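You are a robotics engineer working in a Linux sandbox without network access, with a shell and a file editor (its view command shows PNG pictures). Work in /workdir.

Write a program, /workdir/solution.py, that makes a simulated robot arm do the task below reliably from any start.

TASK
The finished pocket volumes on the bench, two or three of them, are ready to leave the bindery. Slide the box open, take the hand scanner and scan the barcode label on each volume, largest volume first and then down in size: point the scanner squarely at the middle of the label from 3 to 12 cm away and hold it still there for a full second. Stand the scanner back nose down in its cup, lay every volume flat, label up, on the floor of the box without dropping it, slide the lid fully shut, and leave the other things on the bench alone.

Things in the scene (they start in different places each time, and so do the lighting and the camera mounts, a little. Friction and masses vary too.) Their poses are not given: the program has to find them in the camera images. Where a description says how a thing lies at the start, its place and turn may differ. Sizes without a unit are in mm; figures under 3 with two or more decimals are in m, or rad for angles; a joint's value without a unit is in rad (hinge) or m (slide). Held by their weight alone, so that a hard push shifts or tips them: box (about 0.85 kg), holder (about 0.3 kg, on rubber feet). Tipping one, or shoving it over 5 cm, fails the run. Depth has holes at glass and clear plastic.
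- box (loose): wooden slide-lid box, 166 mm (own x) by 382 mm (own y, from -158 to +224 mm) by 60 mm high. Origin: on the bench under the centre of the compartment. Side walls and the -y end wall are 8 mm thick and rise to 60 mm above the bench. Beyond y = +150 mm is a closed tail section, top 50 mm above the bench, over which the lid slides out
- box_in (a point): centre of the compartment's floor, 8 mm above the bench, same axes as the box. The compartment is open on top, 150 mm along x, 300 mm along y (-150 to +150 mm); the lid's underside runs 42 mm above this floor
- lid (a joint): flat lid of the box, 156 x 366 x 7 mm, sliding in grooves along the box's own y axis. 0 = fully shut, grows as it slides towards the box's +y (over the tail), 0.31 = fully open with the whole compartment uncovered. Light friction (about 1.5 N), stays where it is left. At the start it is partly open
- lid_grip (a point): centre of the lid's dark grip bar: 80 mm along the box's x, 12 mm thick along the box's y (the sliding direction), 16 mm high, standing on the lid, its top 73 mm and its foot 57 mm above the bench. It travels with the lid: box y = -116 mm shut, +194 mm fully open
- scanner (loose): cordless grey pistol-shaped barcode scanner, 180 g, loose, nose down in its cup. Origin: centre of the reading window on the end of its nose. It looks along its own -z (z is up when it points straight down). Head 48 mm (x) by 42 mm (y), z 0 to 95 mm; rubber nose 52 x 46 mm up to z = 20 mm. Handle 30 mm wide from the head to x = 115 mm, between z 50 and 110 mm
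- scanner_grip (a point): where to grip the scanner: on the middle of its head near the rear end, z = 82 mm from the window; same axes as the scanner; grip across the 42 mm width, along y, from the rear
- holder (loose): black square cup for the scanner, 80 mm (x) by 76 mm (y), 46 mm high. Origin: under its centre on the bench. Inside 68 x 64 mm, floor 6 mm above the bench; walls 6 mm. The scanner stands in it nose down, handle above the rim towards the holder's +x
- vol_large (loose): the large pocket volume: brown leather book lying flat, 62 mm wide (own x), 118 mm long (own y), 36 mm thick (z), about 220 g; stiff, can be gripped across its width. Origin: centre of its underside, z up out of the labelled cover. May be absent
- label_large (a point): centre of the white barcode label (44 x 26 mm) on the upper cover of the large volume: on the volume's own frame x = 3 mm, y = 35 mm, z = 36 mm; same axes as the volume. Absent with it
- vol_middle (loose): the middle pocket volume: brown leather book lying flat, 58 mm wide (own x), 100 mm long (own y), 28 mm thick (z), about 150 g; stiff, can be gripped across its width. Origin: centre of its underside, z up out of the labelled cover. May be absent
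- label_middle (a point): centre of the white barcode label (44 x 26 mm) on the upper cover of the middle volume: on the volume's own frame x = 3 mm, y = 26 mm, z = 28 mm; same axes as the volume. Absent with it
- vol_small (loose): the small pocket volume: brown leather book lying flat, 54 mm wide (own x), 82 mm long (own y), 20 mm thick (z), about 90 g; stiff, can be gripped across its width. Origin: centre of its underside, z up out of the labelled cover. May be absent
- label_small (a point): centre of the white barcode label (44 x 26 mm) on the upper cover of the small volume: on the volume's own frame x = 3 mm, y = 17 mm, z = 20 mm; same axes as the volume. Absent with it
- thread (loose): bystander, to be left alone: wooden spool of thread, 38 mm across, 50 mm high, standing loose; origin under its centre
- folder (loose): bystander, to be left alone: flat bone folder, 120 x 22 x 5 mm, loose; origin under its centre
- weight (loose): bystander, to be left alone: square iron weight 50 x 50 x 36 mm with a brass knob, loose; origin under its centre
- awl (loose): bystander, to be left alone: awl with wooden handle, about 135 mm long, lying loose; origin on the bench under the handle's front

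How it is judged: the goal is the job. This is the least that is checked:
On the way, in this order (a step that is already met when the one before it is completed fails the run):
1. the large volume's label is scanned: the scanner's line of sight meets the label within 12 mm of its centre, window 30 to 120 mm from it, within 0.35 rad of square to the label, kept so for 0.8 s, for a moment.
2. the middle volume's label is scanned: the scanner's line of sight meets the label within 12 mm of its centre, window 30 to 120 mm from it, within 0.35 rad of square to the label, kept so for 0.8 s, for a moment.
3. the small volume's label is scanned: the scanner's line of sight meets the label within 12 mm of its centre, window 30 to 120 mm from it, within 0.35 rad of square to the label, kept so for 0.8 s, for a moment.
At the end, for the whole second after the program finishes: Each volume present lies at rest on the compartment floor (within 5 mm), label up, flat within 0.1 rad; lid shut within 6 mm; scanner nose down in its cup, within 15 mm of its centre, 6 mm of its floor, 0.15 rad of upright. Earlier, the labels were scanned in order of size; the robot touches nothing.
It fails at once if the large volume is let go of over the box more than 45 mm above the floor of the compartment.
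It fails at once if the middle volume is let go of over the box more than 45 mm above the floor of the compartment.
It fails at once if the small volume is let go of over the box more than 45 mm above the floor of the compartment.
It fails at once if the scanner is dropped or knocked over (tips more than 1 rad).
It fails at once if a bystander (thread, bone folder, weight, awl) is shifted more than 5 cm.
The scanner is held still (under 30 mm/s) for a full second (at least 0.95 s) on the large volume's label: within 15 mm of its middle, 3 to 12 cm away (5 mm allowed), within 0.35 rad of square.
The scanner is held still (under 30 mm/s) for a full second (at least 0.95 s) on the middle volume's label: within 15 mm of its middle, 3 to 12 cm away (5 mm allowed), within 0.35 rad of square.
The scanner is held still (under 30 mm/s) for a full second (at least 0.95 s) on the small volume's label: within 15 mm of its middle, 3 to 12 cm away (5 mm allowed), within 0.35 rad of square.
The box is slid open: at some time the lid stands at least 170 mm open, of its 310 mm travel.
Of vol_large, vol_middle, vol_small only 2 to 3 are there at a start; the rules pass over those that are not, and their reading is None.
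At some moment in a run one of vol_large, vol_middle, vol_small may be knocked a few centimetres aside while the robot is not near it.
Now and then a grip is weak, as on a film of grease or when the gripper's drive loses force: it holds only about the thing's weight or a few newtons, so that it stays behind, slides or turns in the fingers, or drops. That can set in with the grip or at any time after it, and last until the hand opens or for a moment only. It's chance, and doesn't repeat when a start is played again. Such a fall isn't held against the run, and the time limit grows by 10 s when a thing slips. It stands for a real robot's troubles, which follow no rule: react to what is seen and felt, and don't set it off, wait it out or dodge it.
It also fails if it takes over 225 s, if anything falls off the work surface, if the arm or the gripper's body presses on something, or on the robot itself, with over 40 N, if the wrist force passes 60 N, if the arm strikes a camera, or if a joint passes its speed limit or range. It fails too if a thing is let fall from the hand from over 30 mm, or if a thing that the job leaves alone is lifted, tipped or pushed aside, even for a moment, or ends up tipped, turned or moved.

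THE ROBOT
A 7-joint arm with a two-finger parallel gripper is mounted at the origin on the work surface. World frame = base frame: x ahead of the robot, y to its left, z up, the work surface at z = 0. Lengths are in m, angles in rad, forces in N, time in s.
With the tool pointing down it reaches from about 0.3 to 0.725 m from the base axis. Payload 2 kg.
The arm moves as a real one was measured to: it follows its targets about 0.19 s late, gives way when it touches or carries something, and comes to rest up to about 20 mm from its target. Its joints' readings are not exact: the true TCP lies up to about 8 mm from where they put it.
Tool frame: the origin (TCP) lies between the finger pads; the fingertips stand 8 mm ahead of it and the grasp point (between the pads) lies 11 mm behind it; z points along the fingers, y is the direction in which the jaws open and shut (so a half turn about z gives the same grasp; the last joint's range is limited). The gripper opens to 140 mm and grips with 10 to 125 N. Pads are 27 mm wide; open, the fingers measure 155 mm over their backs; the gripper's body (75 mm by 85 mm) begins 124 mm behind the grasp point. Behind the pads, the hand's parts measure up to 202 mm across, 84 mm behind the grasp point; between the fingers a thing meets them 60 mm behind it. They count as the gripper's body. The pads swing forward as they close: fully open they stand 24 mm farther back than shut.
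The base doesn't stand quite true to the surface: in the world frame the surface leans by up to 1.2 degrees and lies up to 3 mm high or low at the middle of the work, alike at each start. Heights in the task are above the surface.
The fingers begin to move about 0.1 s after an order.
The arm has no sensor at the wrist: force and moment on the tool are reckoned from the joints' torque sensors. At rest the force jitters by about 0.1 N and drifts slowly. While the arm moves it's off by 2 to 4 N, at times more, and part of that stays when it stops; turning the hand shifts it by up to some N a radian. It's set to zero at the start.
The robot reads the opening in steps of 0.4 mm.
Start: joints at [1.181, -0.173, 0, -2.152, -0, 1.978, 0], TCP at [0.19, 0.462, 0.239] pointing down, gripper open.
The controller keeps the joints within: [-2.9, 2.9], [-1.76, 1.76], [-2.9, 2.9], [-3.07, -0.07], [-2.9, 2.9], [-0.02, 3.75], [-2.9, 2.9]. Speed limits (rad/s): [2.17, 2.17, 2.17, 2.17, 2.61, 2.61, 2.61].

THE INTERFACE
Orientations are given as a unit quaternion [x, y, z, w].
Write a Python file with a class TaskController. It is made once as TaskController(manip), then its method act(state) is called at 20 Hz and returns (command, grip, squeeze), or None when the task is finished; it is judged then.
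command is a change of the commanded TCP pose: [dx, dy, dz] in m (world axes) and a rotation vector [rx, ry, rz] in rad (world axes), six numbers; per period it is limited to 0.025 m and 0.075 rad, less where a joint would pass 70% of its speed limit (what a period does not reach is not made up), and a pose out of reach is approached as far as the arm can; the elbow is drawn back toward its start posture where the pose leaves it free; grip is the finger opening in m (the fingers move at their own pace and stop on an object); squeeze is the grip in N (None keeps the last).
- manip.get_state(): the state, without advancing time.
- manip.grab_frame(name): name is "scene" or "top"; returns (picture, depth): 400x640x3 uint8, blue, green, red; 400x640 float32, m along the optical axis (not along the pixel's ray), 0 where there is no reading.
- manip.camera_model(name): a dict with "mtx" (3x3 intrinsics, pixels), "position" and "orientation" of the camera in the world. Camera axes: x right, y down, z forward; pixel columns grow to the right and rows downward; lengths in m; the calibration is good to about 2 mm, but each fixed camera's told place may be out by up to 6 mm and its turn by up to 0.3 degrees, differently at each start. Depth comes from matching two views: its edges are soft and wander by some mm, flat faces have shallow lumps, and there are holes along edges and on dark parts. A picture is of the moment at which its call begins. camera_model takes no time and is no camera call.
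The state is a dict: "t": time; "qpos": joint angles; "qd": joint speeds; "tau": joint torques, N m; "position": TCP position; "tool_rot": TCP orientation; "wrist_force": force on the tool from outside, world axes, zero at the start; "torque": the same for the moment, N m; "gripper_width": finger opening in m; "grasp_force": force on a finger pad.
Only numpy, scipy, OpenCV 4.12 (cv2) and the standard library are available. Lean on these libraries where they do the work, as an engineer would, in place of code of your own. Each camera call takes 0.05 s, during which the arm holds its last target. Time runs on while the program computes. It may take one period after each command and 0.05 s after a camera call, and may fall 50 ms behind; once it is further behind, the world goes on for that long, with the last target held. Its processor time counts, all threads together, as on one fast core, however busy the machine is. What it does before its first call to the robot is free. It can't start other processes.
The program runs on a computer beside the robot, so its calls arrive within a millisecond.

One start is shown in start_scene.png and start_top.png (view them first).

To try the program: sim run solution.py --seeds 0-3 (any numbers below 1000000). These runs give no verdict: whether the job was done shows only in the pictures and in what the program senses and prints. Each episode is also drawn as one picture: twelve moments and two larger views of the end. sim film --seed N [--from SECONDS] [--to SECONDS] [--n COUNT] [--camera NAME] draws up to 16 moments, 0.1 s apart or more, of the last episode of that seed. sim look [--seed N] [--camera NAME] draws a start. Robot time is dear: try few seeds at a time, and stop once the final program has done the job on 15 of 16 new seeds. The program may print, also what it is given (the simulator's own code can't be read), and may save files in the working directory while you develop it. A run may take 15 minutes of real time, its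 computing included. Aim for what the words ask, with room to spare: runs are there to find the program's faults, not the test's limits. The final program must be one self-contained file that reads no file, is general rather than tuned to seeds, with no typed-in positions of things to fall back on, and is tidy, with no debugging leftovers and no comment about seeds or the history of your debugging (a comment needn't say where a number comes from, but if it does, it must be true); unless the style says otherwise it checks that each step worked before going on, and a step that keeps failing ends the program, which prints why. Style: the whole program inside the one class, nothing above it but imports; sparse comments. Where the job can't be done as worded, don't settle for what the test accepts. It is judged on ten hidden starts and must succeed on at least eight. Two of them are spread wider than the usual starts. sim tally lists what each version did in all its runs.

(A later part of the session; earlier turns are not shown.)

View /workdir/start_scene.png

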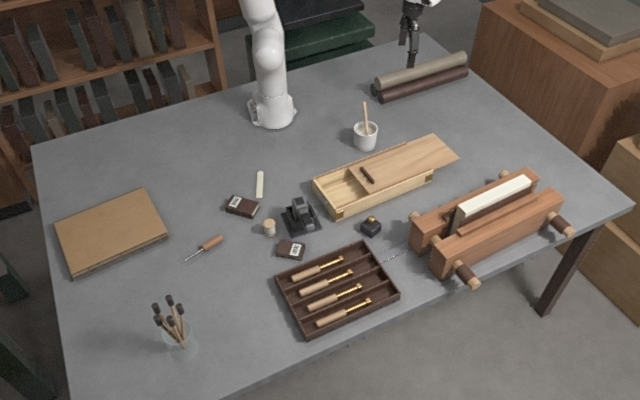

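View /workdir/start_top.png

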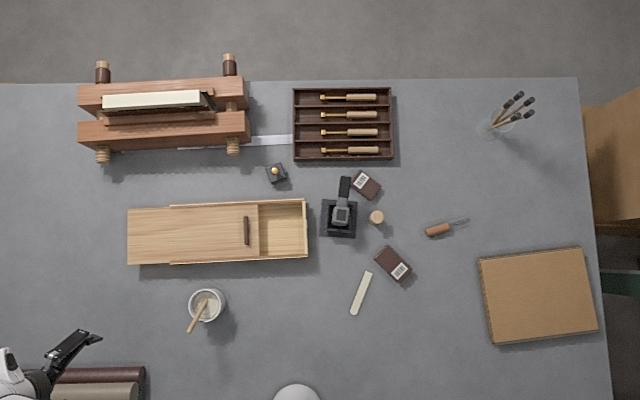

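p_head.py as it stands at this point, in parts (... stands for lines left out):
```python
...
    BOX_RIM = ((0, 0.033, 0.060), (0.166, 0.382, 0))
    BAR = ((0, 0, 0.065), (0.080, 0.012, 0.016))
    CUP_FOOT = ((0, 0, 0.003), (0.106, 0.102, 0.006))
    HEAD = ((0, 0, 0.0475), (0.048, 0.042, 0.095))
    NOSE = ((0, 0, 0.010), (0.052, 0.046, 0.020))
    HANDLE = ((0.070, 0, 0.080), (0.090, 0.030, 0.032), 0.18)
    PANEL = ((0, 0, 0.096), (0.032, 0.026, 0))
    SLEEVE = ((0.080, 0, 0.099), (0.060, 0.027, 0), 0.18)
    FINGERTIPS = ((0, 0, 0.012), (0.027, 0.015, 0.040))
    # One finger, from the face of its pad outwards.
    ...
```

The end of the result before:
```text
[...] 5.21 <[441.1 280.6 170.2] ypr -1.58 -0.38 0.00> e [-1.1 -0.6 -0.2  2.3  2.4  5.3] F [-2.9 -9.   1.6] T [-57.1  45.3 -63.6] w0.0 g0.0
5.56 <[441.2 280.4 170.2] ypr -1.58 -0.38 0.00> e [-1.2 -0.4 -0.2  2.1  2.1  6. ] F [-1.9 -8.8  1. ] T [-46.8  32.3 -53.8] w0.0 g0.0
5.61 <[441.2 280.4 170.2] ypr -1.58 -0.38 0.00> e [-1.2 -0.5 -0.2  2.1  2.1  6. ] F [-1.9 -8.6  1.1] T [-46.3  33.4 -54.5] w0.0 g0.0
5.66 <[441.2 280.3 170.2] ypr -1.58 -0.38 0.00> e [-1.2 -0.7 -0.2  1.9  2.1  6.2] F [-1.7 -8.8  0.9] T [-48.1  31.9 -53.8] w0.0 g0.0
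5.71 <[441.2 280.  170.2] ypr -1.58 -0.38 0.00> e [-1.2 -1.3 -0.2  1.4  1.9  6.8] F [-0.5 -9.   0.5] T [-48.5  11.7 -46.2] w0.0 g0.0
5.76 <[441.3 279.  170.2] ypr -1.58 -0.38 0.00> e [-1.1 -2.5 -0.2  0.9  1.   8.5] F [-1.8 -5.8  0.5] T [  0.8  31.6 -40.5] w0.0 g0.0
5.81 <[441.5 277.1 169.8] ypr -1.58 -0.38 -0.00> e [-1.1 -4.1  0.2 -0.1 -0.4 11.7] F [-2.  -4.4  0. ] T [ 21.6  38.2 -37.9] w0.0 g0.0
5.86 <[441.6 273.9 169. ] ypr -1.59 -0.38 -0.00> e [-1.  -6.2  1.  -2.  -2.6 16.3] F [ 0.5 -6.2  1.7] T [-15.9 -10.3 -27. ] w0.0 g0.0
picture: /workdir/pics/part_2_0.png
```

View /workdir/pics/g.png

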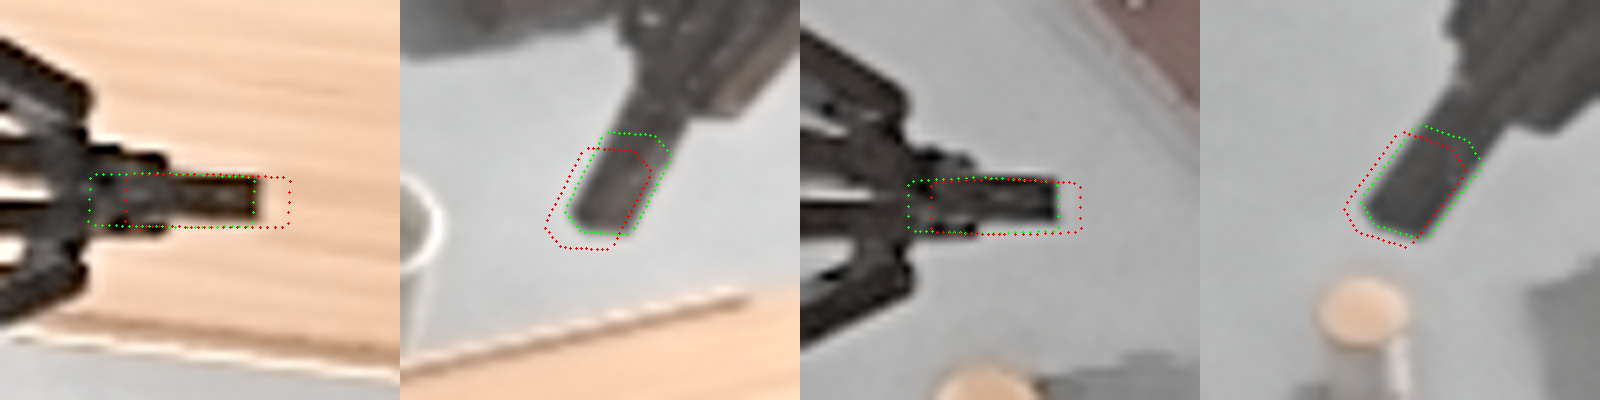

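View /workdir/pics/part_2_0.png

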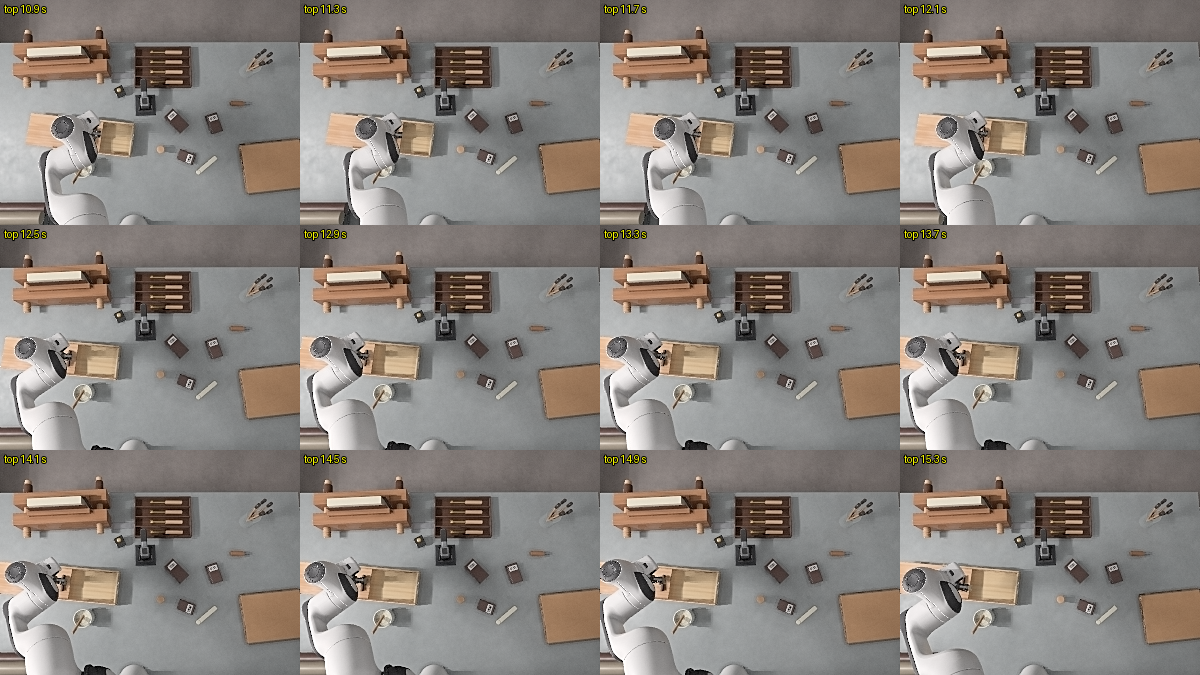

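```bash
cd /workdir; cat > x1.py <<'E'
    def _run(s):
        yield from s._survey()
        yield from s._calibrate()
        for p in [(.45,-.2),(.45,0),(.45,.2),(.45,.34),(.45,.45),(.45,.34),(.45,.2),(.45,0),(.45,-.3),(.45,-.2),(.35,-.2),(.45,-.2),(.58,-.2),(.45,-.2),(.3,.12),(.45,.34)]:
            yield from s._travel(s._pose((*p,.16),0))
            yield from s._settle(.002)
            yield from s._wait(.2,False)
            v=s._view('scene',2);h=s._hand()
            q,sc=s._fit([s._edges(v,h,[(s.FINGERTIPS,v.dark)],.003)],h,(.02,.02,0),rounds=40)
            print(p,np.round((q-h)[:2,3]*1e3,1),round(sc,2),np.round(s.state['qpos'],2),np.round(s.state['tau'],1))
E
./run.sh 0-0 x1.py; python3 lg.py 0
```

```text
seed 0: ran (48.99 s, 0.69 s of it while the program computed)
  peaks : {'wrist_N': 1.94, 'joint_speed': 0.71}
    (0.45, -0.2) [-1.   3.2] 0.43 [ 0.12 -0.17 -0.54 -2.32 -0.12  2.18 -0.34] [ -0.4 -22.2   4.   22.2   1.5   1.9  -0.6]
    (0.45, 0) [-1.4  3.8] 0.39 [ 0.09 -0.27 -0.1  -2.46 -0.05  2.21  0.03] [  0.9 -22.4   3.1  24.2   1.9   2.5   0.1]
    (0.45, 0.2) [-0.6  2.3] 0.42 [ 0.31 -0.13  0.1  -2.33  0.    2.2   0.41] [  2.7 -29.3   0.8  24.2   0.7   2.6   0.2]
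    (0.45, 0.34) [-1.   2.4] 0.5 [ 0.52  0.08  0.13 -2.09 -0.04  2.15  0.67] [  5.2 -36.2   4.3  24.    1.1   2.9  -0. ]
    (0.45, 0.45) [-0.9  1.8] 0.53 [ 0.71  0.28  0.08 -1.81 -0.06  2.08  0.82] [  3.5 -44.3   3.   25.    1.9   3.7  -0.2]
    (0.45, 0.34) [-0.   1.6] 0.49 [ 0.65  0.07 -0.01 -2.09 -0.02  2.17  0.66] [  3.3 -36.1   3.7  27.2   1.9   3.   -0.4]
    (0.45, 0.2) [-0.9  2.5] 0.42 [ 0.51 -0.14 -0.09 -2.34 -0.04  2.21  0.44] [  2.2 -26.9   4.3  25.1   0.6   3.   -0.5]
    (0.45, 0) [-0.4  3.2] 0.41 [ 0.2  -0.27 -0.19 -2.46 -0.1   2.2   0.06] [  0.6 -21.7   3.6  23.5   1.8   2.4  -0.6]
    (0.45, -0.3) [-0.5  2.1] 0.37 [-0.33 -0.   -0.26 -2.15 -0.01  2.16 -0.59] [ -0.5 -33.    1.3  22.1   1.4   1.6  -0.6]
    (0.45, -0.2) [-0.2  2.2] 0.44 [-0.35 -0.14 -0.07 -2.32 -0.02  2.2  -0.41] [ -0.4 -26.8   1.6  23.8  -0.1   2.2   0.1]
    (0.35, -0.2) [-0.8  1.9] 0.41 [-0.45 -0.42 -0.08 -2.59 -0.05  2.19 -0.49] [ -0.2 -17.9   1.9  24.6   0.6   2.7  -0.5]
    (0.45, -0.2) [0.9 1.8] 0.41 [-0.43 -0.14  0.01 -2.32 -0.01  2.19 -0.42] [  1.4 -28.3   1.1  21.5   1.9   1.4   0.1]
    (0.58, -0.2) [2.3 2.7] 0.46 [-0.37  0.2   0.03 -1.88 -0.02  2.1  -0.32] [  1.6 -40.8   0.7  22.7  -0.    2.6   0.2]
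    (0.45, -0.2) [0.6 2.2] 0.46 [-0.39 -0.14 -0.03 -2.33 -0.02  2.21 -0.41] [  0.2 -27.5   1.2  25.2   1.    2.3  -0.4]
    (0.3, 0.12) [-2.2  3.4] 0.41 [ 0.12 -0.73  0.26 -2.82  0.19  2.1   0.22] [ 2.  -6.8 -4.1 25.8  0.5  3.3  0.2]
    (0.45, 0.34) [-0.4  1.9] 0.47 [ 0.45  0.07  0.21 -2.09 -0.05  2.16  0.68] [  4.  -36.2   3.3  24.5   2.1   3.8  -0.4]
    Done: volumes scanned and packed, scanner in its cup, lid shut.
seed 0 drawn, picture: /workdir/pics/film_24_0.png
1 run
0.1 box 0.3413
0.1 volumes [('l', 0.39), ('m', 0.26), ('s', 0.26), ('l', 0.27), ('m', 0.38), ('s', 0.26), ('m', 0.15), ('s', 0.39)]
5.3 tips <[441.1 280.6 170.2] ypr -1.58 -0.38 0.00> <[441.2 289.8 175.3] ypr -1.58 -0.38 0.00> [0.4831 0.3987]
8.0 tips <[ 458.1 -138.3  171.2] ypr -1.57 -0.69 0.00> <[ 458.5 -131.3  172.6] ypr -1.57 -0.69 0.00> [0.5332 0.4359]
8.0 offsets [[ 280.6    0.1    9.3    5.1] [-138.3    0.4    7.     1.4]]
```

```bash
cd /workdir; cat > t3.py <<'E'
from rp import *
c=ctl();ims=[]
for s,ts in((0,(0,16,24)),(1,(0,18,26,35,138))):
  q=[l[2] for l in load(s) if l[1]=='lid'][0] if s else None
  if not s: continue
  for t in ts:
    v=view(c,s,'top',t)
    for i in range(5): q=c._refit_box(v,q)
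    b=q@c._pose((0,c._find_bar(v,q)[0],0))
    ims.append(crop(c,v,c._apply(b,[(0,0,.06)])[0],[(b,[c.BAR])],50,8))
for s in (0,6,8,13,7,11,14):
    c=start(s);b=c.box@c._pose((0,c._find_bar(c.top,c.box)[0],0));ims.append(crop(c,c.top,c._apply(b,[(0,0,.06)])[0],[(b,[c.BAR])],50,8))
    ys=np.arange(-.06,.38,.0005);P=np.array([[(x,y,.057) for y in ys] for x in np.linspace(-.06,.06,20)])
    w=c._sample(c.top,c.top.wood,c._apply(b,P)).mean(0);g=np.gradient(ndimage.gaussian_filter1d(w,3));print(s,ys[ys<-.025][g[ys<-.025].argmax()],ys[ys>.2][g[ys>.2].argmin()])
sheet(ims,4)
E
python3 t3.py
```

View /workdir/pics/g.png

```text
0 -0.03249999999999997 0.33350000000000035
6 -0.032999999999999974 0.33500000000000035
8 -0.033999999999999975 0.33150000000000035
13 -0.03249999999999997 0.33200000000000035
7 -0.025499999999999967 0.34400000000000036
11 -0.025499999999999967 0.34400000000000036
14 -0.032999999999999974 0.33200000000000035
```

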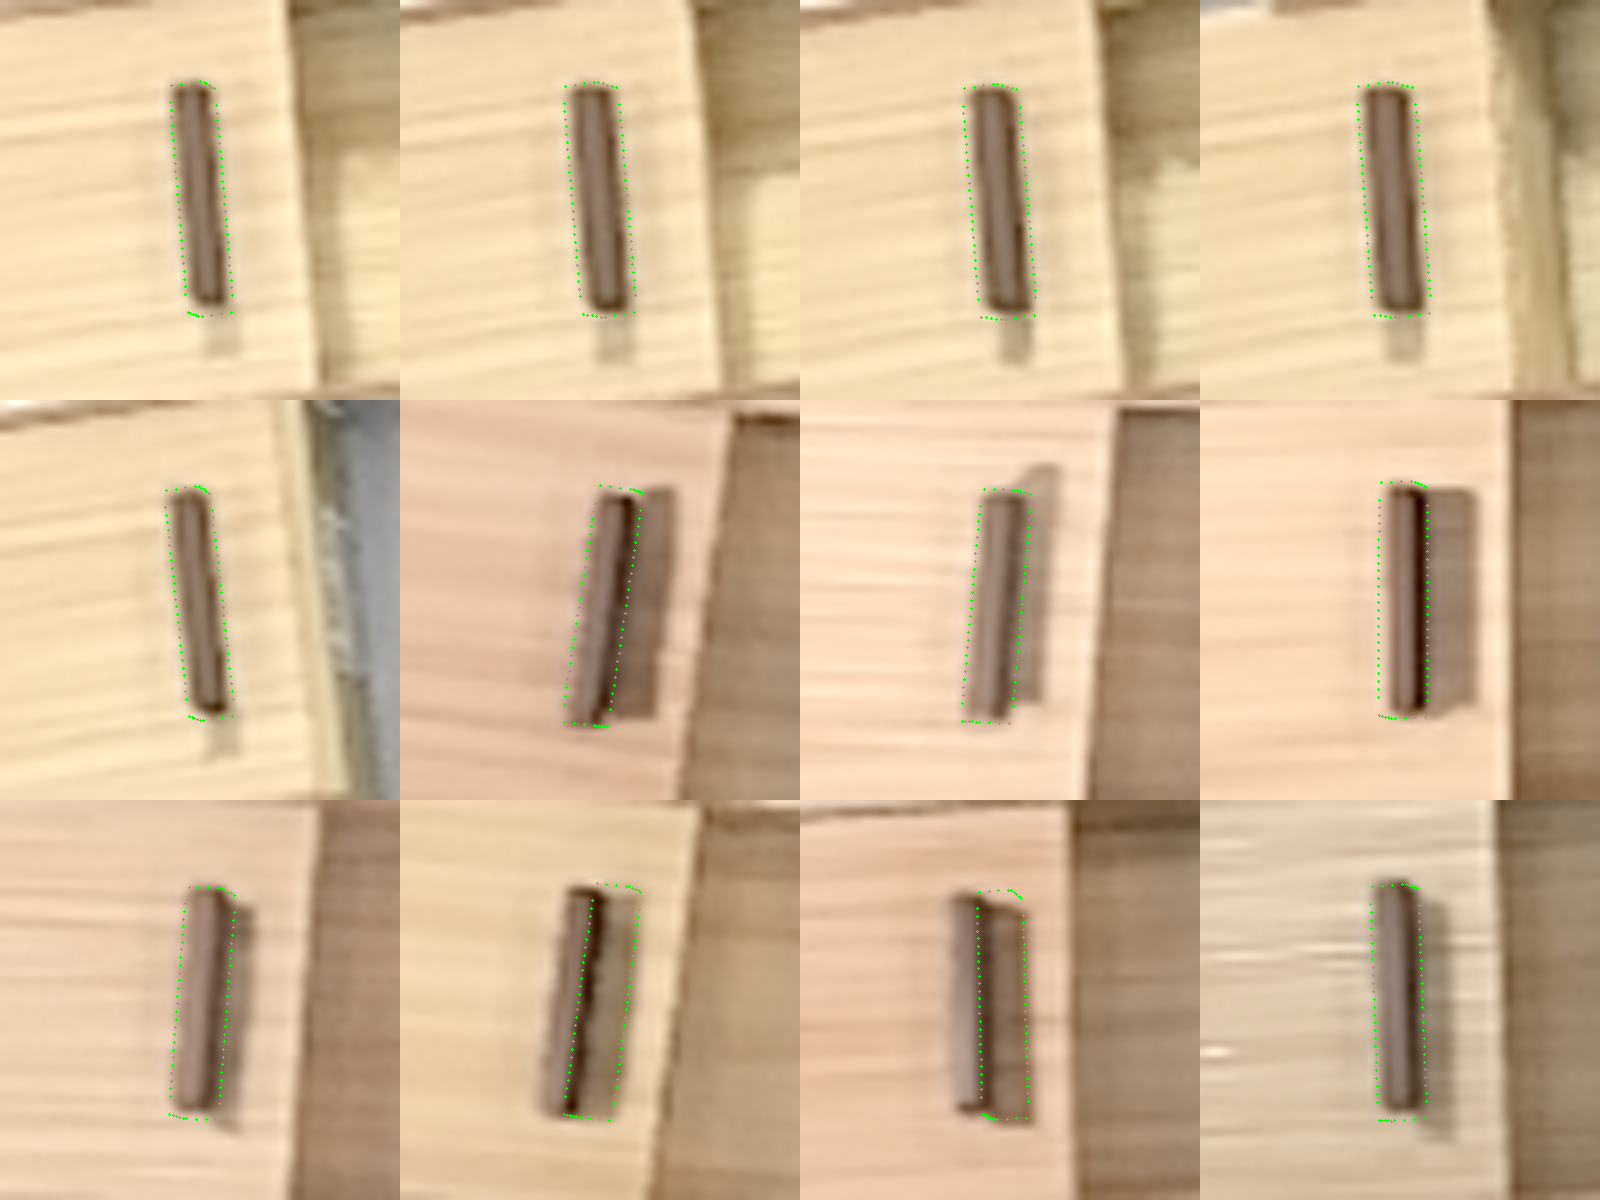

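```bash
cd /workdir; python3 - <<'E'
from ed import *
sub('p_head.py','    CUP_FOOT','    LID = ((0, 0.150, 0.057), (0.156, 0.366, 0))\n    CUP_FOOT')
sub('p_head.py','((0.080, 0, 0.099), (0.060, 0.027, 0), 0.18)','((0.079, 0, 0.096), (0.060, 0.027, 0), 0.16)')
meth('p_see.py','_find_bar','''
    def _find_bar(self, view, box, low=-0.125, high=0.2):
        """The grip bar's y in the box's frame, and its score. The lid's ends tell it from its shadow."""
        places = np.arange(low, high, 0.0005)
        poses = np.tile(box, (len(places), 1, 1))
        poses[:, :3, 3] += np.outer(places, box[:3, 1])
        tops = self._sample(view, view.height, self._apply(poses, [(0, 0, 0.073)]))[:, 0]
        best = len(places) // 2
        for _ in range(2):
            bar = self._edges(view, poses[best], [(self.BAR, -view.wood), (self.BAR, -view.light)])(poses)
            lid = self._edges(view, poses[best], [(self.LID, view.wood)])(poses)
            best = np.argmax(np.where(tops < 0.055, -1, bar + 2 * lid))
        return places[best], bar[best]
''')
meth('p_main.py','_slide_lid','''
    def _slide_lid(self, goal, tolerance):
        try:
            yield from self._push_bar(self._lid_opening(), goal)
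        except RuntimeError as failure:
            print(f"{self.state['t']:.1f} s: {failure}")
        yield from self._withdraw(0.036)
        opening = self._lid_opening()
        if abs(opening - goal) > tolerance:
            raise RuntimeError(f"the lid stands {opening * 1000:.0f} mm open")

    def _push_bar(self, start, goal):
        """Moves the bar between loosely closed fingers.

        The lid's drag is close to the empty box's hold on the bench, so the fingertips bear down on the lid.
        """
        def at(opening, z):
            return self.box @ self._pose((0, self.BAR_SHUT + opening, z))

        self.grip, self.squeeze = 0.044, 20
        yield from self._travel(at(start, 0.1))
        yield from self._settle(0.003)
        yield from self._set_down(at(start, 0.064))
        z = self._hand()[2, 3]
        self._trace("lidz", z)
        if z > 0.073:
            raise RuntimeError("the fingers met something above the lid")
        self.grip = 0.015
        yield from self._wait(0.25, servo=False)
        way = np.sign(goal - start)
        near = goal - way * min(0.008, abs(goal - start))
        if not (yield from self._move([at(near, z)], 0.055, guard=14, press=3.0)):
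            yield from self._move([at(goal + way * 0.005, z)], 0.015, guard=9, press=3.0)
        self._trace("lidend", np.linalg.inv(self.box) @ self._hand())
        reached = (np.linalg.inv(self.box) @ self._hand())[1, 3] - self.BAR_SHUT
        self.grip = 0.036
        yield from self._move([at(reached - way * 0.005, z + 0.005)], 0.05)
''')
meth('p_main.py','_move','''
    def _move(self, path, speed, guard=25, press=None):
        """Moves through the poses; stops and returns True if a force above guard resists."""
        steps = np.zeros((0, 6))
        for start, goal in zip([self.target] + path, path):
            gap = self._gap(start, goal)
            distance, angle = np.linalg.norm(gap.reshape(2, 3), axis=1)
            count = int(max(distance / speed, angle / 0.85, 2.2 * np.sqrt(distance), 0.2) / self.PERIOD) + 1
            share = np.linspace(0, 1, count + 1)
            leg = np.outer(np.diff(share ** 2 * (3 - 2 * share)), gap)
            overlap = min(4, count // 2, len(steps) // 2)
            steps = np.vstack([steps, np.zeros((count - overlap, 6))])
            steps[-count:] += leg
        calm, way = self.force, np.zeros(3)
        for index in range(len(steps) + 4):
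            if index < len(steps):
                yield self._servo(steps[index], press=press)
                way = steps[index, :3] / (np.linalg.norm(steps[index, :3]) + 1e-9)
            else:
                yield self._servo(self._gap(self.target, path[-1]), press=press)
            if (calm - self.force) @ way > guard or -self.force @ way > 30:
                self._trace("guard", (self.force - calm) / 1000)
                ahead = self._gap(self._hand(), self.target)[:3] @ way
                yield self._servo(np.r_[-ahead * way, 0, 0, 0], feedback=False)
                return True
            calm = calm + 0.02 * (self.force - calm)
        return False
''')
meth('p_main.py','_servo','''
    def _servo(self, step, feedback=True, press=None):
        """The command that advances the target by step, with PI feedback against the joints' friction.

        With press, the height is steered to keep that force on each fingertip.
        """
        error = self._gap(self._hand(), self.target) - self.LAG @ self.recent
        correction = feedback * (0.17 * error + 0.5 * (error - self.error))
        if press:
            correction[2] = np.clip(0.00015 * (self.state["grasp_force"] - press), -0.0005, 0.001)
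            correction[2] += 0.17 * max(0, error[2] - 0.006)
        if np.linalg.norm(self.force) > 25 and correction[:3] @ self.force < 0:
            correction[:] = 0
        self.error = error
        self.recent = np.vstack([step, self.recent[:-1]])
        self.target = self._stepped(self.target, step)
        return step + correction
''')
meth('p_main.py','_set_down','''
    def _set_down(self, pose):
        """Lowers the hand until it or its load is felt to rest; returns how far above pose that was."""
        z = pose[2, 3]
        if not (yield from self._move([self._at_height(pose, z + 0.012)], 0.055, guard=7)):
            yield from self._move([self._at_height(pose, z - 0.014)], 0.018, guard=5)
        yield from self._wait(0.15, servo=False)
        return self._hand()[2, 3] - z
''')
sub('p_main.py','self._move([pose], 0.06, guard=7)','self._move([pose], 0.045, guard=6)')
sub('p_main.py','path + [goal], 0.25, guard=25)','path + [goal], 0.25)')
meth('p_main.py','_room','''
    def _finger_distance(self, points, opening):
        """Signed distance of points, in the hand's frame, from the fingers and their links."""
        points = np.c_[points[:, 0], np.abs(points[:, 1]) - opening / 2, points[:, 2]]
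        return np.min([self._distance(points, *block) for block in self.FINGER], axis=0)
''')
meth('p_main.py','_plan_grasp','''
    def _plan_grasp(self, name):
        """The grasp that best keeps clear of the volume's neighbours: pose, opening and width gripped."""
        width, length, thickness = self.VOLUMES[name]
        volume = self.volumes[name]
        points = self._apply(np.linalg.inv(volume), self._neighbours(name))
        points = points[(np.hypot(points[:, 0], points[:, 1]) < 0.13) & (points[:, 2] > 0.004)]
        points = np.vstack([points[::len(points) // 1000 + 1], (1, 1, 1)])
        easy = np.arctan2(volume[1, 3], volume[0, 3]) / 2 - self._yaw(volume)
        options = []
        for span, extent, yaw in ((width, length, np.pi / 2), (length, width, 0)):
            yaw += np.pi * (np.cos(easy - yaw) < 0)
            for shift, spare, tips, pitch in product(np.linspace(-1, 1, 9) * (extent / 2 - 0.016),
                                                     (0.021, 0.016, 0.011), (0.005, 0.009), (0, -0.3, 0.3)):
                reach = 0.008 - 0.024 * (span / 0.14) ** 2.4
                grip = self._pose(yaw=yaw) @ self._pose((shift, 0, tips + reach + 0.013 * abs(pitch)), pitch=pitch)
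                rooms = self._finger_distance(self._apply(np.linalg.inv(grip), points), span + spare)
                room = rooms.min() - 0.0003 * np.count_nonzero(rooms < 0)
                merit = (2 * min(room, 0.004) + min(room, 0.009) + 0.6 * spare
                         - 0.12 * abs(shift) - 0.1 * tips - 0.015 * abs(pitch) - 0.015 * (span == length))
                options.append((merit, room, grip, span + spare, span))
            _, room, grip, opening, span = max(options, key=lambda option: option[0])
            if room > 0.003:
                break
        self._trace("grasp", name, room, grip, opening)
        return volume @ grip, opening, span

    def _neighbours(self, name):
        width, length, thickness = self.VOLUMES[name]
        points = self._apply(np.linalg.inv(self.volumes[name]), self.obstacles)
        return self.obstacles[self._distance(points, (0, 0, 0), (width, length, 2 * thickness)) > 0.009]

    def _free_spot(self, obstacles, near, size):
        """A pose on the bench, turned like near and close to it, with room around a footprint of this size."""
        near = self._pose((*near[:2, 3], 0), self._yaw(near))
        points = self._apply(np.linalg.inv(near), obstacles[::9]) * (1, 1, 0)

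        def merit(spot):
            x, y, _ = self._apply(near, [spot])[0]
            room = self._distance(points, spot, size).min()
            return min(room, 0.04) - 0.06 * np.linalg.norm(spot) - (not 0.4 < np.hypot(x, y) < 0.66) - (y > 0.1)

        grid = np.arange(-0.24, 0.25, 0.02)
        return near @ self._pose(max(product(grid, grid, [0]), key=merit))
''')
meth('p_main.py','_carry','''
    def _carry(self, name):
        """Carries the volume to its slot or, if it can only be gripped by its ends, to a free spot."""
        width, length, _ = self.VOLUMES[name]
        volume = self.volumes[name]
        grasp, self.grip, span = self._plan_grasp(name)
        yield from self._travel(self._at_height(grasp, grasp[2, 3] + 0.06))
        yield from self._settle(0.003)
        if not self._still_there(self._view("scene", 2), name):
            raise RuntimeError("it seems to have been moved")
        yield from self._grasp(grasp, span, 70)
        grip = np.linalg.inv(volume) @ grasp
        if span == width:
            place = self.box @ self._pose((0, self.slots[name], self.BOX_FLOOR), -self._yaw(grip))
        else:
            place = self._free_spot(self._neighbours(name), volume, self.VOLUMES[name])
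        for goal in (place @ grip, grasp):
            yield from self._travel(self._at_height(goal, goal[2, 3] + 0.075), hang=grip[2, 3] + 0.008,
                                    radius=length / 2 + abs(grip[1, 3]) + 0.025)
            yield from self._settle(0.003)
            if not self._holding():
                raise RuntimeError("it slipped out of the hand")
            short = yield from self._set_down(goal)
            self._trace("down", name, short)
            if short < 0.025:
                break
        self.grip = span + 0.014
''')
meth('p_main.py','_still_there','''
    def _still_there(self, view, name):
        """Checks the volume's pose in a scene view. A doubt that the top camera has settled is not raised again."""
        pose = self.volumes[name]
        seen, score = self._fit([self._volume_edges(view, name, pose)], pose,
                                (0.01, 0.01, 0), (0, 0, 0.2), rounds=15)
        self._trace("there", name, self._gap(pose, seen)[[0, 1, 5]], score)
        witnesses = self.doubted + [seen] if score > 0.14 else self.doubted
        if any(np.linalg.norm(self._gap(pose, other) * (1, 1, 0, 0, 0, 0.05)) < 0.006 for other in witnesses):
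            return True
        self.doubted.append(pose)
        return False
''')
sub('p_main.py','        self.offsets = []\n','        self.offsets = []\n        self.doubted = []\n')
sub('p_see.py','found[name] = pose','found[name] = pose if pose[2, 3] > 0.004 else self._at_height(pose, 0)')
sub('p_main.py','''                self.volumes.update(self._find_volumes(self.top))
''','''                self.volumes.update(self._find_volumes(self.top))
                continue
''')
sub('p_main.py','''        yield from self._travel(self._pose(self.LOOKOUT, yaw))
        yield from self._wait(0.2)''','''        yield from self._travel(self._pose(self.LOOKOUT, yaw), hang=0.09 if self._holding() else 0.025)''')
sub('p_main.py','''            if np.hypot(x, y) < 0.006 and 0.04 < -z < 0.11 and self._tilt(scanner) < 0.2 and drift < 0.003:''','''            if np.hypot(x, y) < 0.005 and 0.04 < -z < 0.11 and self._tilt(scanner) < 0.2 and drift < 0.004:''')
sub('p_main.py','''            yield from self._settle(0.002)
            yield from self._wait(0.2, servo=False)''','''            yield from self._wait(0.3)
            yield from self._settle(0.0015)
            yield from self._wait(0.2, servo=False)''')
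meth('p_main.py','_sight_scanner','''
    def _sight_scanner(self, view):
        """Updates the scanner's pose in the hand, where it can only slide and turn between the pads."""
        if not self._holding():
            raise RuntimeError("the scanner slipped out of the hand")
        hand = self._hand()
        pivot = (0, 0, 0.075)

        def refined(pose, shift, turn):
            marks = self._edges(view, pose, [(self.SLEEVE, view.dark), (self.NOSE_SIDE, view.dark)])
            return self._fit([marks], pose, (shift, 0, shift), (0, turn, 0), pivot)

        seen, score = refined(hand @ self.held, 0.006, 0.1)
        gap = self._gap(hand @ self.held, seen)
        self._trace("inhand", hand, self.held, np.linalg.inv(hand) @ seen, score)
        if score > 0.25 and np.linalg.norm(gap[:3]) < 0.005 and np.linalg.norm(gap[3:]) < 0.08:
            return
        points = view.xyz[np.linalg.norm(view.xyz - hand[:3, 3], axis=-1) < 0.14]
        local = self._apply(np.linalg.inv(hand), points)
        points = points[(np.abs(local[:, 1]) < 0.03) & (points[:, 2] > 0.06)
                        & (self._finger_distance(local, 0.042) > 0.008)]
        fits = [(seen, score)]
        if len(points) > 50:
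            body = self._surface(points, self.SCANNER)
            rough = self._fit([body], hand @ self.held, (0.025, 0, 0.03), (0, 1.4, 0), pivot)[0]
            fits += [refined(pose, 0.016, 0.3) for pose in (rough, seen)]
        seen, score = max(fits, key=lambda fit: fit[1])
        self._trace("MOVED", np.linalg.inv(hand) @ seen, [fit[1] for fit in fits])
        if score < 0.2:
            raise RuntimeError("the scanner cannot be made out in the hand")
        self.held = np.linalg.inv(hand) @ seen
''')
sub('p_head.py','''    HEAD = ((0, 0, 0.0475), (0.048, 0.042, 0.095))
    NOSE = ((0, 0, 0.010), (0.052, 0.046, 0.020))
    HANDLE = ((0.070, 0, 0.080), (0.090, 0.030, 0.032), 0.18)
''','''    SCANNER = (((0, 0, 0.0475), (0.048, 0.042, 0.095)), ((0, 0, 0.010), (0.052, 0.046, 0.020)),
               ((0.070, 0, 0.078), (0.090, 0.030, 0.032), 0.16))
    NOSE_SIDE = ((0, -0.023, 0.010), (0.052, 0, 0.020))
''')
E
sed -i 's/for s in (0,6,8,13,7,11,14)/for s in range(16)/; s/^    b=q@c._pose((0,c._find_bar(v,q)\[0\],0))/&;print(c._find_bar(v,q))/; s/print(s,ys/print(s,c._find_bar(c.top,c.box)[1],ys/' t3.py; python3 t3.py && ./run.sh 0-3 && for s in 0 1 2 3; do python3 lg.py $s | grep -v -e volumes -e tips -e ' box'; done
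```

```text
(np.float64(-0.041999999999999926), np.float32(0.50664806))
(np.float64(0.1055000000000002), np.float32(0.4972091))
(np.float64(0.14700000000000024), np.float32(0.49360156))
(np.float64(0.18250000000000027), np.float32(0.4929895))
(np.float64(-0.11499999999999999), np.float32(0.5128438))
0 0.35588285 -0.03249999999999997 0.33350000000000035
1 0.50913435 -0.032999999999999974 0.33200000000000035
2 0.3817134 -0.03249999999999997 0.33450000000000035
3 0.30901137 -0.03249999999999997 0.33400000000000035
4 0.30205062 -0.03249999999999997 0.33500000000000035
5 0.3397545 -0.03249999999999997 0.33450000000000035
6 0.37878826 -0.033499999999999974 0.33450000000000035
7 0.41670823 -0.03249999999999997 0.33350000000000035
8 0.4557854 -0.032999999999999974 0.33250000000000035
9 0.38850915 -0.03249999999999997 0.33350000000000035
10 0.3384866 -0.03249999999999997 0.33400000000000035
11 0.3405325 -0.032999999999999974 0.33300000000000035
12 0.34041134 -0.03249999999999997 0.33350000000000035
13 0.33518457 -0.03249999999999997 0.33200000000000035
14 0.37486622 -0.03249999999999997 0.33250000000000035
15 0.36331764 -0.032999999999999974 0.33300000000000035
seed 0: ran (137.05 s, 4.95 s of it while the program computed)
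  peaks : {'wrist_N': 11.63, 'joint_speed': 0.7}
    75.6 s: a try to pack the middle volume failed: it slipped out of the hand
    119.1 s: a try to shut the box failed: the lid stands -7 mm open
    127.4 s: a try to shut the box failed: the lid stands 6 mm open
    135.6 s: a try to shut the box failed: the lid stands -6 mm open
    Stopped: could not shut the box: the lid stands -6 mm open
seed 1: ran (134.24 s, 4.19 s of it while the program computed)
  peaks : {'wrist_N': 12.94, 'joint_speed': 0.69}
    86.3 s: a try to pack the middle volume failed: it does not lie flat in its place
    Done: volumes scanned and packed, scanner in its cup, lid shut.
seed 2: ran (126.87 s, 4.97 s of it while the program computed)
  peaks : {'wrist_N': 11.71, 'joint_speed': 0.66}
    64.5 s: a try to pack the large volume failed: it is not to be seen label up
    108.4 s: a try to shut the box failed: the lid stands -4 mm open
    116.7 s: a try to shut the box failed: the lid stands 6 mm open
    125.4 s: a try to shut the box failed: the lid stands 6 mm open
    Stopped: could not shut the box: the lid stands 6 mm open
seed 3: ran (121.62 s, 5.62 s of it while the program computed)
  peaks : {'wrist_N': 12.36, 'joint_speed': 0.64}
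    Done: volumes scanned and packed, scanner in its cup, lid shut.
seed 0 drawn, picture: /workdir/pics/film_28_0.png
seed 1 drawn, picture: /workdir/pics/film_28_1.png
seed 2 drawn, picture: /workdir/pics/film_28_2.png
seed 3 drawn, picture: /workdir/pics/film_28_3.png
4 run
8.2 offsets [[ 280.4    0.1    9.1    4.8] [-140.1    0.5    8.1   -0.4]]
8.2 lid <[457.3 164.2   0. ] ypr -0.13 0.00 0.00> 0.1450 0.3574
12.7 guard [-3.   0.2 11.6]
12.8 lidz 0.0636
17.1 lidend <[  0.4 189.8  66.3] ypr 0.00 -0.00 0.00>
19.9 lid <[457.7 164.7   0. ] ypr -0.12 0.00 0.00> 0.2930 0.3858
19.9 home <[623.9 -53.7   6. ] ypr 0.03 0.00 0.00> <[621.6 -56.8   0. ] ypr 0.04 0.00 0.00>
25.6 gripped 0.0398 69.4065 [ 0.7  0.5  0.6 -0.6 -2.2  0.2]
31.6 inhand <[ 565.  -185.   162.5] ypr 1.09 -0.01 -0.00> <[ -6.9  -0.  -66.6] ypr 0.00 0.00 0.00> <[ -6.7   0.  -69.6] ypr 0.00 -0.03 0.00> 0.3121
31.6 there large [ 0.5  0.3 18. ] 0.2827
31.6 scan large [ -1.5   0.4 -59.8   0.5] 0.0039
36.2 inhand <[ 549.9 -394.6  154.5] ypr 1.30 -0.01 -0.00> <[ -6.9  -0.  -66.6] ypr 0.00 0.00 0.00> <[ -9.5  -0.  -71.7] ypr 0.00 -0.02 -0.00> 0.3041
36.2 MOVED <[ -9.5  -0.  -71.7] ypr 0.00 -0.02 -0.00> [0.3041 0.3034 0.3041]
36.2 there middle [ 0.6 -1.9 25. ] 0.2608
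36.2 scan middle [ -0.7   0.1 -54.7   0.3] 0.0276
40.7 inhand <[ 348.7 -267.6  150.7] ypr 1.21 0.02 0.00> <[ -9.5  -0.  -71.7] ypr 0.00 -0.02 -0.00> <[ -9.1  -0.  -66.6] ypr -0.00 -0.02 -0.00> 0.3651
40.7 MOVED <[ -9.1  -0.  -66.6] ypr -0.00 -0.02 -0.00> [0.3651 0.3650 0.3652]
40.7 there small [ -1.4   0.5 -23.5] 0.2815
40.7 scan small [  0.9   0.2 -64.3   0.5] 0.0023
46.2 guard [-2.2  0.4 10.2]
46.4 cupdown 0.0004
49.1 home <[624.1 -56.4   6. ] ypr 0.05 0.00 0.00> <[621.7 -56.9   0. ] ypr 0.04 0.00 0.00>
49.1 grasp large 0.0233 <[0.  0.  9.6] ypr 1.57 0.00 0.00> 0.0830
52.4 there large [-0.2  1.   4.1] 0.2516
55.1 gripped 0.0595 72.7808 [ 1.6  0.6  0.1  4.8 -4.5 -1.6]
61.0 guard [-0.4 -1.8  6.6]
61.1 down large 0.0055
63.4 packed large <[ 2.  80.7  8. ] ypr -1.54 0.00 0.00> [-0.   2.  -1.7 -0.9] False
63.4 grasp middle 1.5851 <[ 0.   0.  10.1] ypr 1.57 0.00 0.00> 0.0790
68.0 there middle [  0.2  -0.5 -10.6] 0.2826
70.8 gripped 0.0579 3.6414 [ 0.6 -0.4  0.2 -1.6 -1.4  0. ]
75.6 packed middle <[ 135.8 -566.4    0. ] ypr -1.15 0.00 0.00> [ -6.6  -7.7  -9.2 -10.9] False
75.6 grasp middle 0.0119 <[ -0.  -25.5  10.1] ypr 1.57 0.00 0.00> 0.0790
80.4 there middle [ 0.9 -1.5 24.9] 0.2868
83.1 gripped 0.0548 74.2013 [ 0.8 -0.6  0.5 -1.8 -1.9  0.1]
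88.5 guard [-2.   1.1  5.8]
88.8 down middle 0.0046
90.8 packed middle <[ 1.3 -5.   8. ] ypr -1.55 0.00 0.00> [-1.6 -3.4 -0.5 -1.8] False
90.8 grasp small 0.0634 <[ 0.   0.  10.6] ypr -1.57 0.00 0.00> 0.0750
94.5 there small [ 0.3 -0.6 45.8] 0.2161
97.2 gripped 0.0500 72.5873 [ 0.8 -0.7  0.1 -0.8 -2.1 -0.2]
102.9 guard [-1.9  0.2  5.1]
103.1 down small 0.0039
105.2 packed small <[  8.6 -86.4   5.3] ypr 1.60 0.00 0.00> [-4.   0.7 -0.8 -0.2] False
105.2 home <[624.2 -56.4   6. ] ypr 0.05 0.00 0.00> <[621.7 -56.8   0. ] ypr 0.04 0.00 0.00>
105.2 lid <[457.7 164.6   0. ] ypr -0.12 0.00 0.00> 0.2935 0.4016
109.8 guard [-2.4 -1.3  8.7]
110.0 lidz 0.0652
116.7 lidend <[  -1.  -119.6   63.2] ypr 0.00 0.00 -0.00>
119.1 lid <[457.1 156.2   0. ] ypr -0.13 0.00 0.00> -0.0070 0.2013
119.1 lid <[457.1 156.2   0. ] ypr -0.13 0.00 0.00> -0.0070 0.2020
123.0 guard [-2.6  0.5  6.3]
123.2 lidz 0.0651
125.0 lidend <[   1.  -112.1   63.3] ypr 0.01 -0.00 0.00>
127.4 lid <[458. 149.   0.] ypr -0.11 0.00 0.00> 0.0060 0.2704
127.4 lid <[457.9 148.9   0. ] ypr -0.11 0.00 0.00> 0.0060 0.2725
131.3 guard [-1.4 -0.5  7.8]
131.5 lidz 0.0620
133.2 lidend <[   3.2 -117.6   63.2] ypr 0.00 -0.00 0.00>
135.6 lid <[458.2 142.    0. ] ypr -0.11 0.00 0.00> -0.0065 0.1788
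7.9 offsets [[ 159.2  -11.1   14.9   -0.6] [-180.1   -8.5   14.9   -2.7]]
7.9 lid <[553.  295.8   0. ] ypr 0.10 0.00 0.00> 0.0740 0.5072
13.4 guard [-0.8  0.1  5.2]
13.6 lidz 0.0628
19.2 lidend <[ -0.7 188.8  63.4] ypr 0.00 0.00 -0.00>
22.4 lid <[553.5 296.3   0. ] ypr 0.12 0.00 0.00> 0.2925 0.5032
22.4 home <[526.1   1.7   6. ] ypr 0.01 0.00 0.00> <[527.5   0.1   0. ] ypr 0.02 0.00 0.00>
27.4 gripped 0.0398 69.3660 [ 0.8  1.4  0.7  4.3 -2.5  0.7]
33.7 inhand <[ 382.9 -260.6  163.2] ypr 1.18 -0.00 -0.00> <[ -7.   -0.  -66.7] ypr 0.00 0.00 0.00> <[ -9.    0.  -66.6] ypr 0.00 -0.01 0.00> 0.3805
33.7 there large [ -0.5   1.2 -38.6] 0.2683
33.7 scan large [  0.2  -0.2 -60.6   0.4] 0.0012
37.7 inhand <[ 582.4 -114.7  154.8] ypr 1.00 0.01 0.00> <[ -7.   -0.  -66.7] ypr 0.00 0.00 0.00> <[ -6.3   0.  -66.5] ypr -0.00 -0.01 -0.00> 0.4036
37.7 there middle [  2.8  -5.8 -90.5] 0.0331
44.3 inhand <[549.9 -67.  154.8] ypr 0.98 -0.00 0.00> <[ -7.   -0.  -66.7] ypr 0.00 0.00 0.00> <[ -7.9   0.  -66.4] ypr -0.00 -0.00 0.00> 0.3412
44.3 there middle [ 0.7  0.8 11.4] 0.3032
44.3 scan middle [ -0.2  -1.1 -60.1   0.2] 0.0022
49.1 inhand <[ 538.3 -336.   146.7] ypr 1.22 -0.00 0.00> <[ -7.   -0.  -66.7] ypr 0.00 0.00 0.00> <[ -7.5   0.  -68.2] ypr 0.00 -0.02 -0.00> 0.3699
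49.1 there small [  0.1  -1.2 -11.9] 0.3364
49.1 scan small [ -0.2  -1.  -60.    0.4] 0.0033
54.2 guard [-3.6  0.4  5.7]
54.5 cupdown -0.0000
56.5 home <[528.6  -0.4   6. ] ypr 0.03 0.00 0.00> <[527.5   1.6   0. ] ypr 0.05 0.00 0.00>
56.5 grasp large 0.0240 <[0.  0.  9.6] ypr 1.57 0.00 0.00> 0.0830
59.7 there large [-1.5  0.3  2.9] 0.2645
62.4 gripped 0.0595 72.5710 [ 1.1 -0.6  0.5 -0.3 -1.9 -0.4]
69.0 guard [-2.1 -1.1  5.2]
69.2 down large 0.0015
71.9 packed large <[-3.5 79.3  6. ] ypr -1.57 0.00 0.00> [-0.2 -2.8 -2.  -2.9] False
71.9 grasp middle 0.0114 <[0.  0.  2.3] ypr 0.00 0.00 0.00> 0.1210
75.8 there middle [  0.8   0.2 -21.1] 0.2805
78.5 gripped 0.0969 81.6829 [ 2.4 -0.2  1.3  1.2 -4.2 -0.2]
83.4 guard [1.2 0.9 6. ]
83.6 down middle 0.0011
86.3 packed middle <[ -47.8 -403.     0. ] ypr -1.44 0.00 0.00> [-8.9 -9.9 -9.8 -7.2] False
86.3 grasp middle 0.0075 <[ 0.   0.  10.1] ypr 1.57 0.00 0.00> 0.0790
90.1 there middle [ 1.   0.4 16. ] 0.3202
92.8 gripped 0.0548 74.4833 [ 0.8  0.1  0.7  0.6 -2.8 -0.6]
99.0 guard [-2.4 -0.9  6. ]
99.2 down middle 0.0020
101.7 packed middle <[ 2.4 -6.1  5.8] ypr -1.56 0.00 0.00> [-0.1 -1.2 -1.7 -6.4] False
101.7 grasp small 0.0462 <[ 0.   0.  10.6] ypr -1.57 0.00 0.00> 0.0750
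106.0 there small [  0.4  -2.  -19.5] 0.3395
108.7 gripped 0.0504 72.4315 [ 0.8 -0.5  0.6 -1.3 -2.2 -0.3]
115.3 guard [-2.7  0.4  9.7]
115.5 down small 0.0022
117.9 packed small <[ -1.2 -89.9   9.1] ypr 1.51 0.00 0.00> [ 0.1 -2.8 -0.5 -2.7] False
117.9 home <[528.6  -0.4   6. ] ypr 0.03 0.00 0.00> <[527.5   0.4   0. ] ypr 0.04 0.00 0.00>
117.9 lid <[553.6 296.3   0. ] ypr 0.12 0.00 0.00> 0.2925 0.5014
123.2 guard [-2.9 -0.6  6.3]
123.4 lidz 0.0624
130.2 lidend <[   1.6 -117.9   63.6] ypr -0.00 -0.00 0.00>
132.8 lid <[556.7 288.8   0. ] ypr 0.13 0.00 0.00> 0.0015 0.5182
8.2 offsets [[ 280.2    0.1    7.7    1.8] [-140.2    0.4    5.5   -3.5]]
8.2 lid <[508.2 120.9   0. ] ypr -0.11 0.00 0.00> 0.1175 0.3800
12.6 guard [-2.  -0.7  7.6]
12.8 lidz 0.0639
17.6 lidend <[ -0.5 189.7  66.6] ypr 0.00 0.00 0.00>
20.3 lid <[509.1 121.2   0. ] ypr -0.10 0.00 0.00> 0.2940 0.4290
20.3 home <[648.2 -73.4   6. ] ypr -0.20 0.00 0.00> <[647.5 -74.9   0. ] ypr -0.16 0.00 0.00>
26.1 gripped 0.0398 70.7602 [ 0.7 -0.2  0.7 -1.5 -2.4  0.1]
32.7 inhand <[ 523.9 -335.9  162.4] ypr 1.25 -0.00 -0.00> <[ -6.9   0.  -66.7] ypr 0.00 0.00 0.00> <[ -9.8   0.  -71.1] ypr 0.00 0.00 -0.00> 0.4504
32.7 MOVED <[ -9.8   0.  -70.9] ypr 0.00 0.00 -0.00> [0.4504 0.4502 0.4505]
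32.7 there large [ 0.3 -0.4 -4.7] 0.3128
32.7 scan large [  2.4   0.7 -55.4   0.2] 0.0036
36.5 inhand <[ 527.1 -212.1  158.5] ypr 1.14 0.00 -0.00> <[ -9.8   0.  -70.9] ypr 0.00 0.00 -0.00> <[ -9.4   0.  -70.4] ypr -0.00 -0.00 0.00> 0.4304
36.5 there middle [ 0.3 -0.4 28.3] 0.2930
36.5 scan middle [  0.9   2.1 -59.6   0.3] 0.0060
40.4 inhand <[ 402.1 -188.7  150.7] ypr 1.14 -0.00 -0.00> <[ -9.8   0.  -70.9] ypr 0.00 0.00 -0.00> <[ -9.3   0.  -71.7] ypr -0.00 -0.01 0.00> 0.3746
40.4 there small [ -0.1   0.1 -29.8] 0.2849
40.4 scan small [  0.3   1.  -59.7   0.4] 0.0017
46.1 guard [-1.2  1.   5.6]
46.3 cupdown -0.0044
49.1 home <[651.3 -75.5   6. ] ypr -0.16 0.00 0.00> <[647.8 -74.9   0. ] ypr -0.16 0.00 0.00>
49.1 grasp large 0.0167 <[ -0.  -21.5   9.6] ypr -1.57 0.00 0.00> 0.0830
53.3 there large [ 0.1 -0.1  0.3] 0.3185
56.0 gripped 0.0595 72.3474 [ 0.8 -0.3  0.6 -1.8 -2.2 -0.2]
62.0 guard [-4.4 -0.2  7.4]
62.2 down large 0.0052
66.4 packed large <[-0.8 79.6  8.5] ypr 1.53 0.00 0.00> [-0.1 -1.2 -2.3  0.5] False
66.4 grasp middle 0.0144 <[ 0.  17.  10.1] ypr 1.57 0.00 0.00> 0.0790
70.7 there middle [ 0.4 -0.5 26.6] 0.2843
73.4 gripped 0.0563 42.3080 [ 1.6  0.7  0.4  5.4 -6.1 -3.7]
78.3 guard [-0.5 -1.1  5.4]
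78.5 down middle 0.0057
80.8 packed middle <[-0.6 -7.1  9.3] ypr -1.52 0.00 0.00> [-4.1 -2.7  1.9 -6.2] False
80.8 grasp small 0.0087 <[ 0.   0.  10.6] ypr 1.57 0.00 0.00> 0.0750
84.2 there small [ -0.2   0.4 -35. ] 0.2930
86.9 gripped 0.0500 72.7305 [ 1.4 -0.3  0.4 -0.4 -1.7  0.1]
91.8 guard [-0.6 -0.3  5. ]
92.0 down small 0.0015
94.3 packed small <[ -0.7 -87.6   6.7] ypr -1.54 0.00 0.00> [-3.5 -3.8 -4.3 -2.8] False
94.3 home <[651.2 -75.6   6. ] ypr -0.16 0.00 0.00> <[648.  -74.9   0. ] ypr -0.16 0.00 0.00>
94.3 lid <[508.9 120.8   0. ] ypr -0.10 0.00 0.00> 0.2945 0.4418
98.9 guard [-2.5 -0.6  9.3]
99.1 lidz 0.0655
105.9 lidend <[   3.  -119.3   63.9] ypr 0.00 -0.01 0.00>
108.4 lid <[510.4 113.1   0. ] ypr -0.09 0.00 0.00> -0.0045 0.1815
108.4 lid <[510.5 113.1   0. ] ypr -0.09 0.00 0.00> -0.0045 0.1819
112.4 guard [-3.  -0.4 12.6]
112.6 lidz 0.0658
114.1 lidend <[   1.1 -113.2   63.9] ypr 0.01 -0.00 0.00>
116.7 lid <[510.6 106.8   0. ] ypr -0.07 0.00 0.00> 0.0060 0.2786
116.7 lid <[510.8 107.    0. ] ypr -0.08 0.00 0.00> 0.0060 0.2651
120.9 guard [-2.5  1.1  5.6]
121.1 lidz 0.0627
122.8 lidend <[   2.2 -116.    63.8] ypr 0.00 -0.00 0.00>
125.4 lid <[511.9  99.5   0. ] ypr -0.06 0.00 0.00> 0.0060 0.3191
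8.9 offsets [[ 280.2   -5.3    2.4    1.7] [-240.7   -2.4    2.2   -1.7]]
8.9 lid <[565.2 185.7   0. ] ypr 0.02 0.00 0.00> 0.0435 0.3121
13.7 guard [-0.2  1.   6.5]
13.9 lidz 0.0635
20.0 lidend <[  0.6 188.8  67. ] ypr 0.00 -0.00 -0.00>
23.0 lid <[565.9 186.    0. ] ypr 0.02 0.00 0.00> 0.2925 0.3413
23.0 home <[ 638.3 -200.7    6. ] ypr 0.14 0.00 0.00> <[ 641.6 -201.3    0. ] ypr 0.16 0.00 0.00>
29.1 gripped 0.0398 70.1121 [ 0.9  0.3  0.7 -1.2 -2.3 -0.4]
34.4 inhand <[471.4 -98.  163.2] ypr 1.03 -0.00 -0.00> <[ -7.   -0.  -66.7] ypr 0.00 0.00 0.00> <[-10.9  -0.  -70.1] ypr 0.00 0.04 0.00> 0.3899
34.4 MOVED <[-11.1  -0.  -70.2] ypr -0.00 0.04 0.00> [0.3899 0.3883 0.3901]
34.4 there large [-0.3 -0.2  8.7] 0.2859
34.4 scan large [  5.6   0.9 -56.8   0.5] 0.0415
37.5 inhand <[470.  -97.2 167.2] ypr 1.03 -0.04 0.00> <[-11.1  -0.  -70.2] ypr -0.00 0.04 0.00> <[-10.9  -0.  -70.2] ypr 0.00 0.02 0.00> 0.4103
37.5 there large [ 0.   0.  24.1] 0.2860
37.5 scan large [  0.6  -1.4 -60.6   0.5] 0.0035
42.1 inhand <[ 512.2 -370.7  158.2] ypr 1.26 -0.05 0.00> <[-11.1  -0.  -70.2] ypr -0.00 0.04 0.00> <[-10.1  -0.  -72.1] ypr -0.00 0.01 -0.00> 0.4728
42.1 there middle [ 1.   0.4 -6.8] 0.2935
42.1 scan middle [ -1.9   0.1 -59.6   0.5] 0.0031
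46.4 inhand <[ 397.5 -217.4  149.9] ypr 1.15 -0.04 0.00> <[-11.1  -0.  -70.2] ypr -0.00 0.04 0.00> <[-12.7   0.  -71.5] ypr -0.00 0.02 -0.00> 0.4303
46.4 there small [  5.6  -9.6 197.8] 0.0157
53.0 inhand <[ 374.8 -146.5  151.5] ypr 1.10 -0.04 -0.00> <[-11.1  -0.  -70.2] ypr -0.00 0.04 0.00> <[-12.2  -0.  -70.8] ypr 0.00 0.02 0.00> 0.4192
53.0 there small [-0.6 -0.8 35.5] 0.2903
53.0 scan small [  0.   -0.2 -60.9   0.8] 0.0003
57.7 guard [-1.3  0.2  5.7]
57.9 cupdown -0.0028
60.7 home <[ 647.6 -201.3    6. ] ypr 0.16 0.00 0.00> <[ 641.5 -201.1    0. ] ypr 0.16 0.00 0.00>
60.7 grasp large 0.0271 <[0.  0.  9.6] ypr -1.57 0.00 0.00> 0.0830
64.2 there large [-0.9 -0.9 11.4] 0.1616
66.9 gripped 0.0595 72.7113 [ 0.9 -1.1  0.3 -1.7 -2.5  0.4]
72.5 guard [-4.8 -2.  19.3]
72.7 down large 0.0040
75.2 packed large <[-0.4 82.9  7.4] ypr 1.58 0.00 0.00> [-2.4 -4.2 -1.  -3.6] False
75.2 grasp middle 0.0888 <[ 0.   0.  10.1] ypr 1.57 0.00 0.00> 0.0790
80.1 there middle [  1.4   0.7 -14.1] 0.2805
82.8 gripped 0.0548 74.2523 [ 0.9 -0.4  0.5 -1.8 -2.2  0.2]
88.4 guard [-1.2 -0.8  5.1]
88.6 down middle 0.0054
91.0 packed middle <[ 2.  -3.8  6.8] ypr -1.52 0.00 0.00> [-1.5 -3.6 -2.3 -5.3] False
91.0 grasp small 0.0548 <[ 0.   0.  10.6] ypr 1.57 0.00 0.00> 0.0750
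94.8 there small [-0.6 -0.9 37.6] 0.3056
97.5 gripped 0.0500 72.7270 [ 0.9 -0.4  0.3 -0.1 -0.9 -0.1]
102.6 guard [-5.4  0.8 11.3]
102.8 down small 0.0018
105.2 packed small <[ -1.  -86.2   9.7] ypr -1.57 0.00 0.00> [-0.6 -1.  -0.6 -5.8] False
105.2 home <[ 647.6 -201.2    6. ] ypr 0.16 0.00 0.00> <[ 641.5 -201.1    0. ] ypr 0.16 0.00 0.00>
105.2 lid <[565.7 185.9   0. ] ypr 0.02 0.00 0.00> 0.2925 0.3371
110.6 guard [-1.8 -2.4  5.5]
110.8 lidz 0.0659
117.5 lidend <[   0.7 -116.4   64.3] ypr 0.00 -0.00 0.00>
120.1 lid <[566.2 185.2   0. ] ypr 0.03 0.00 0.00> -0.0005 0.3200
```

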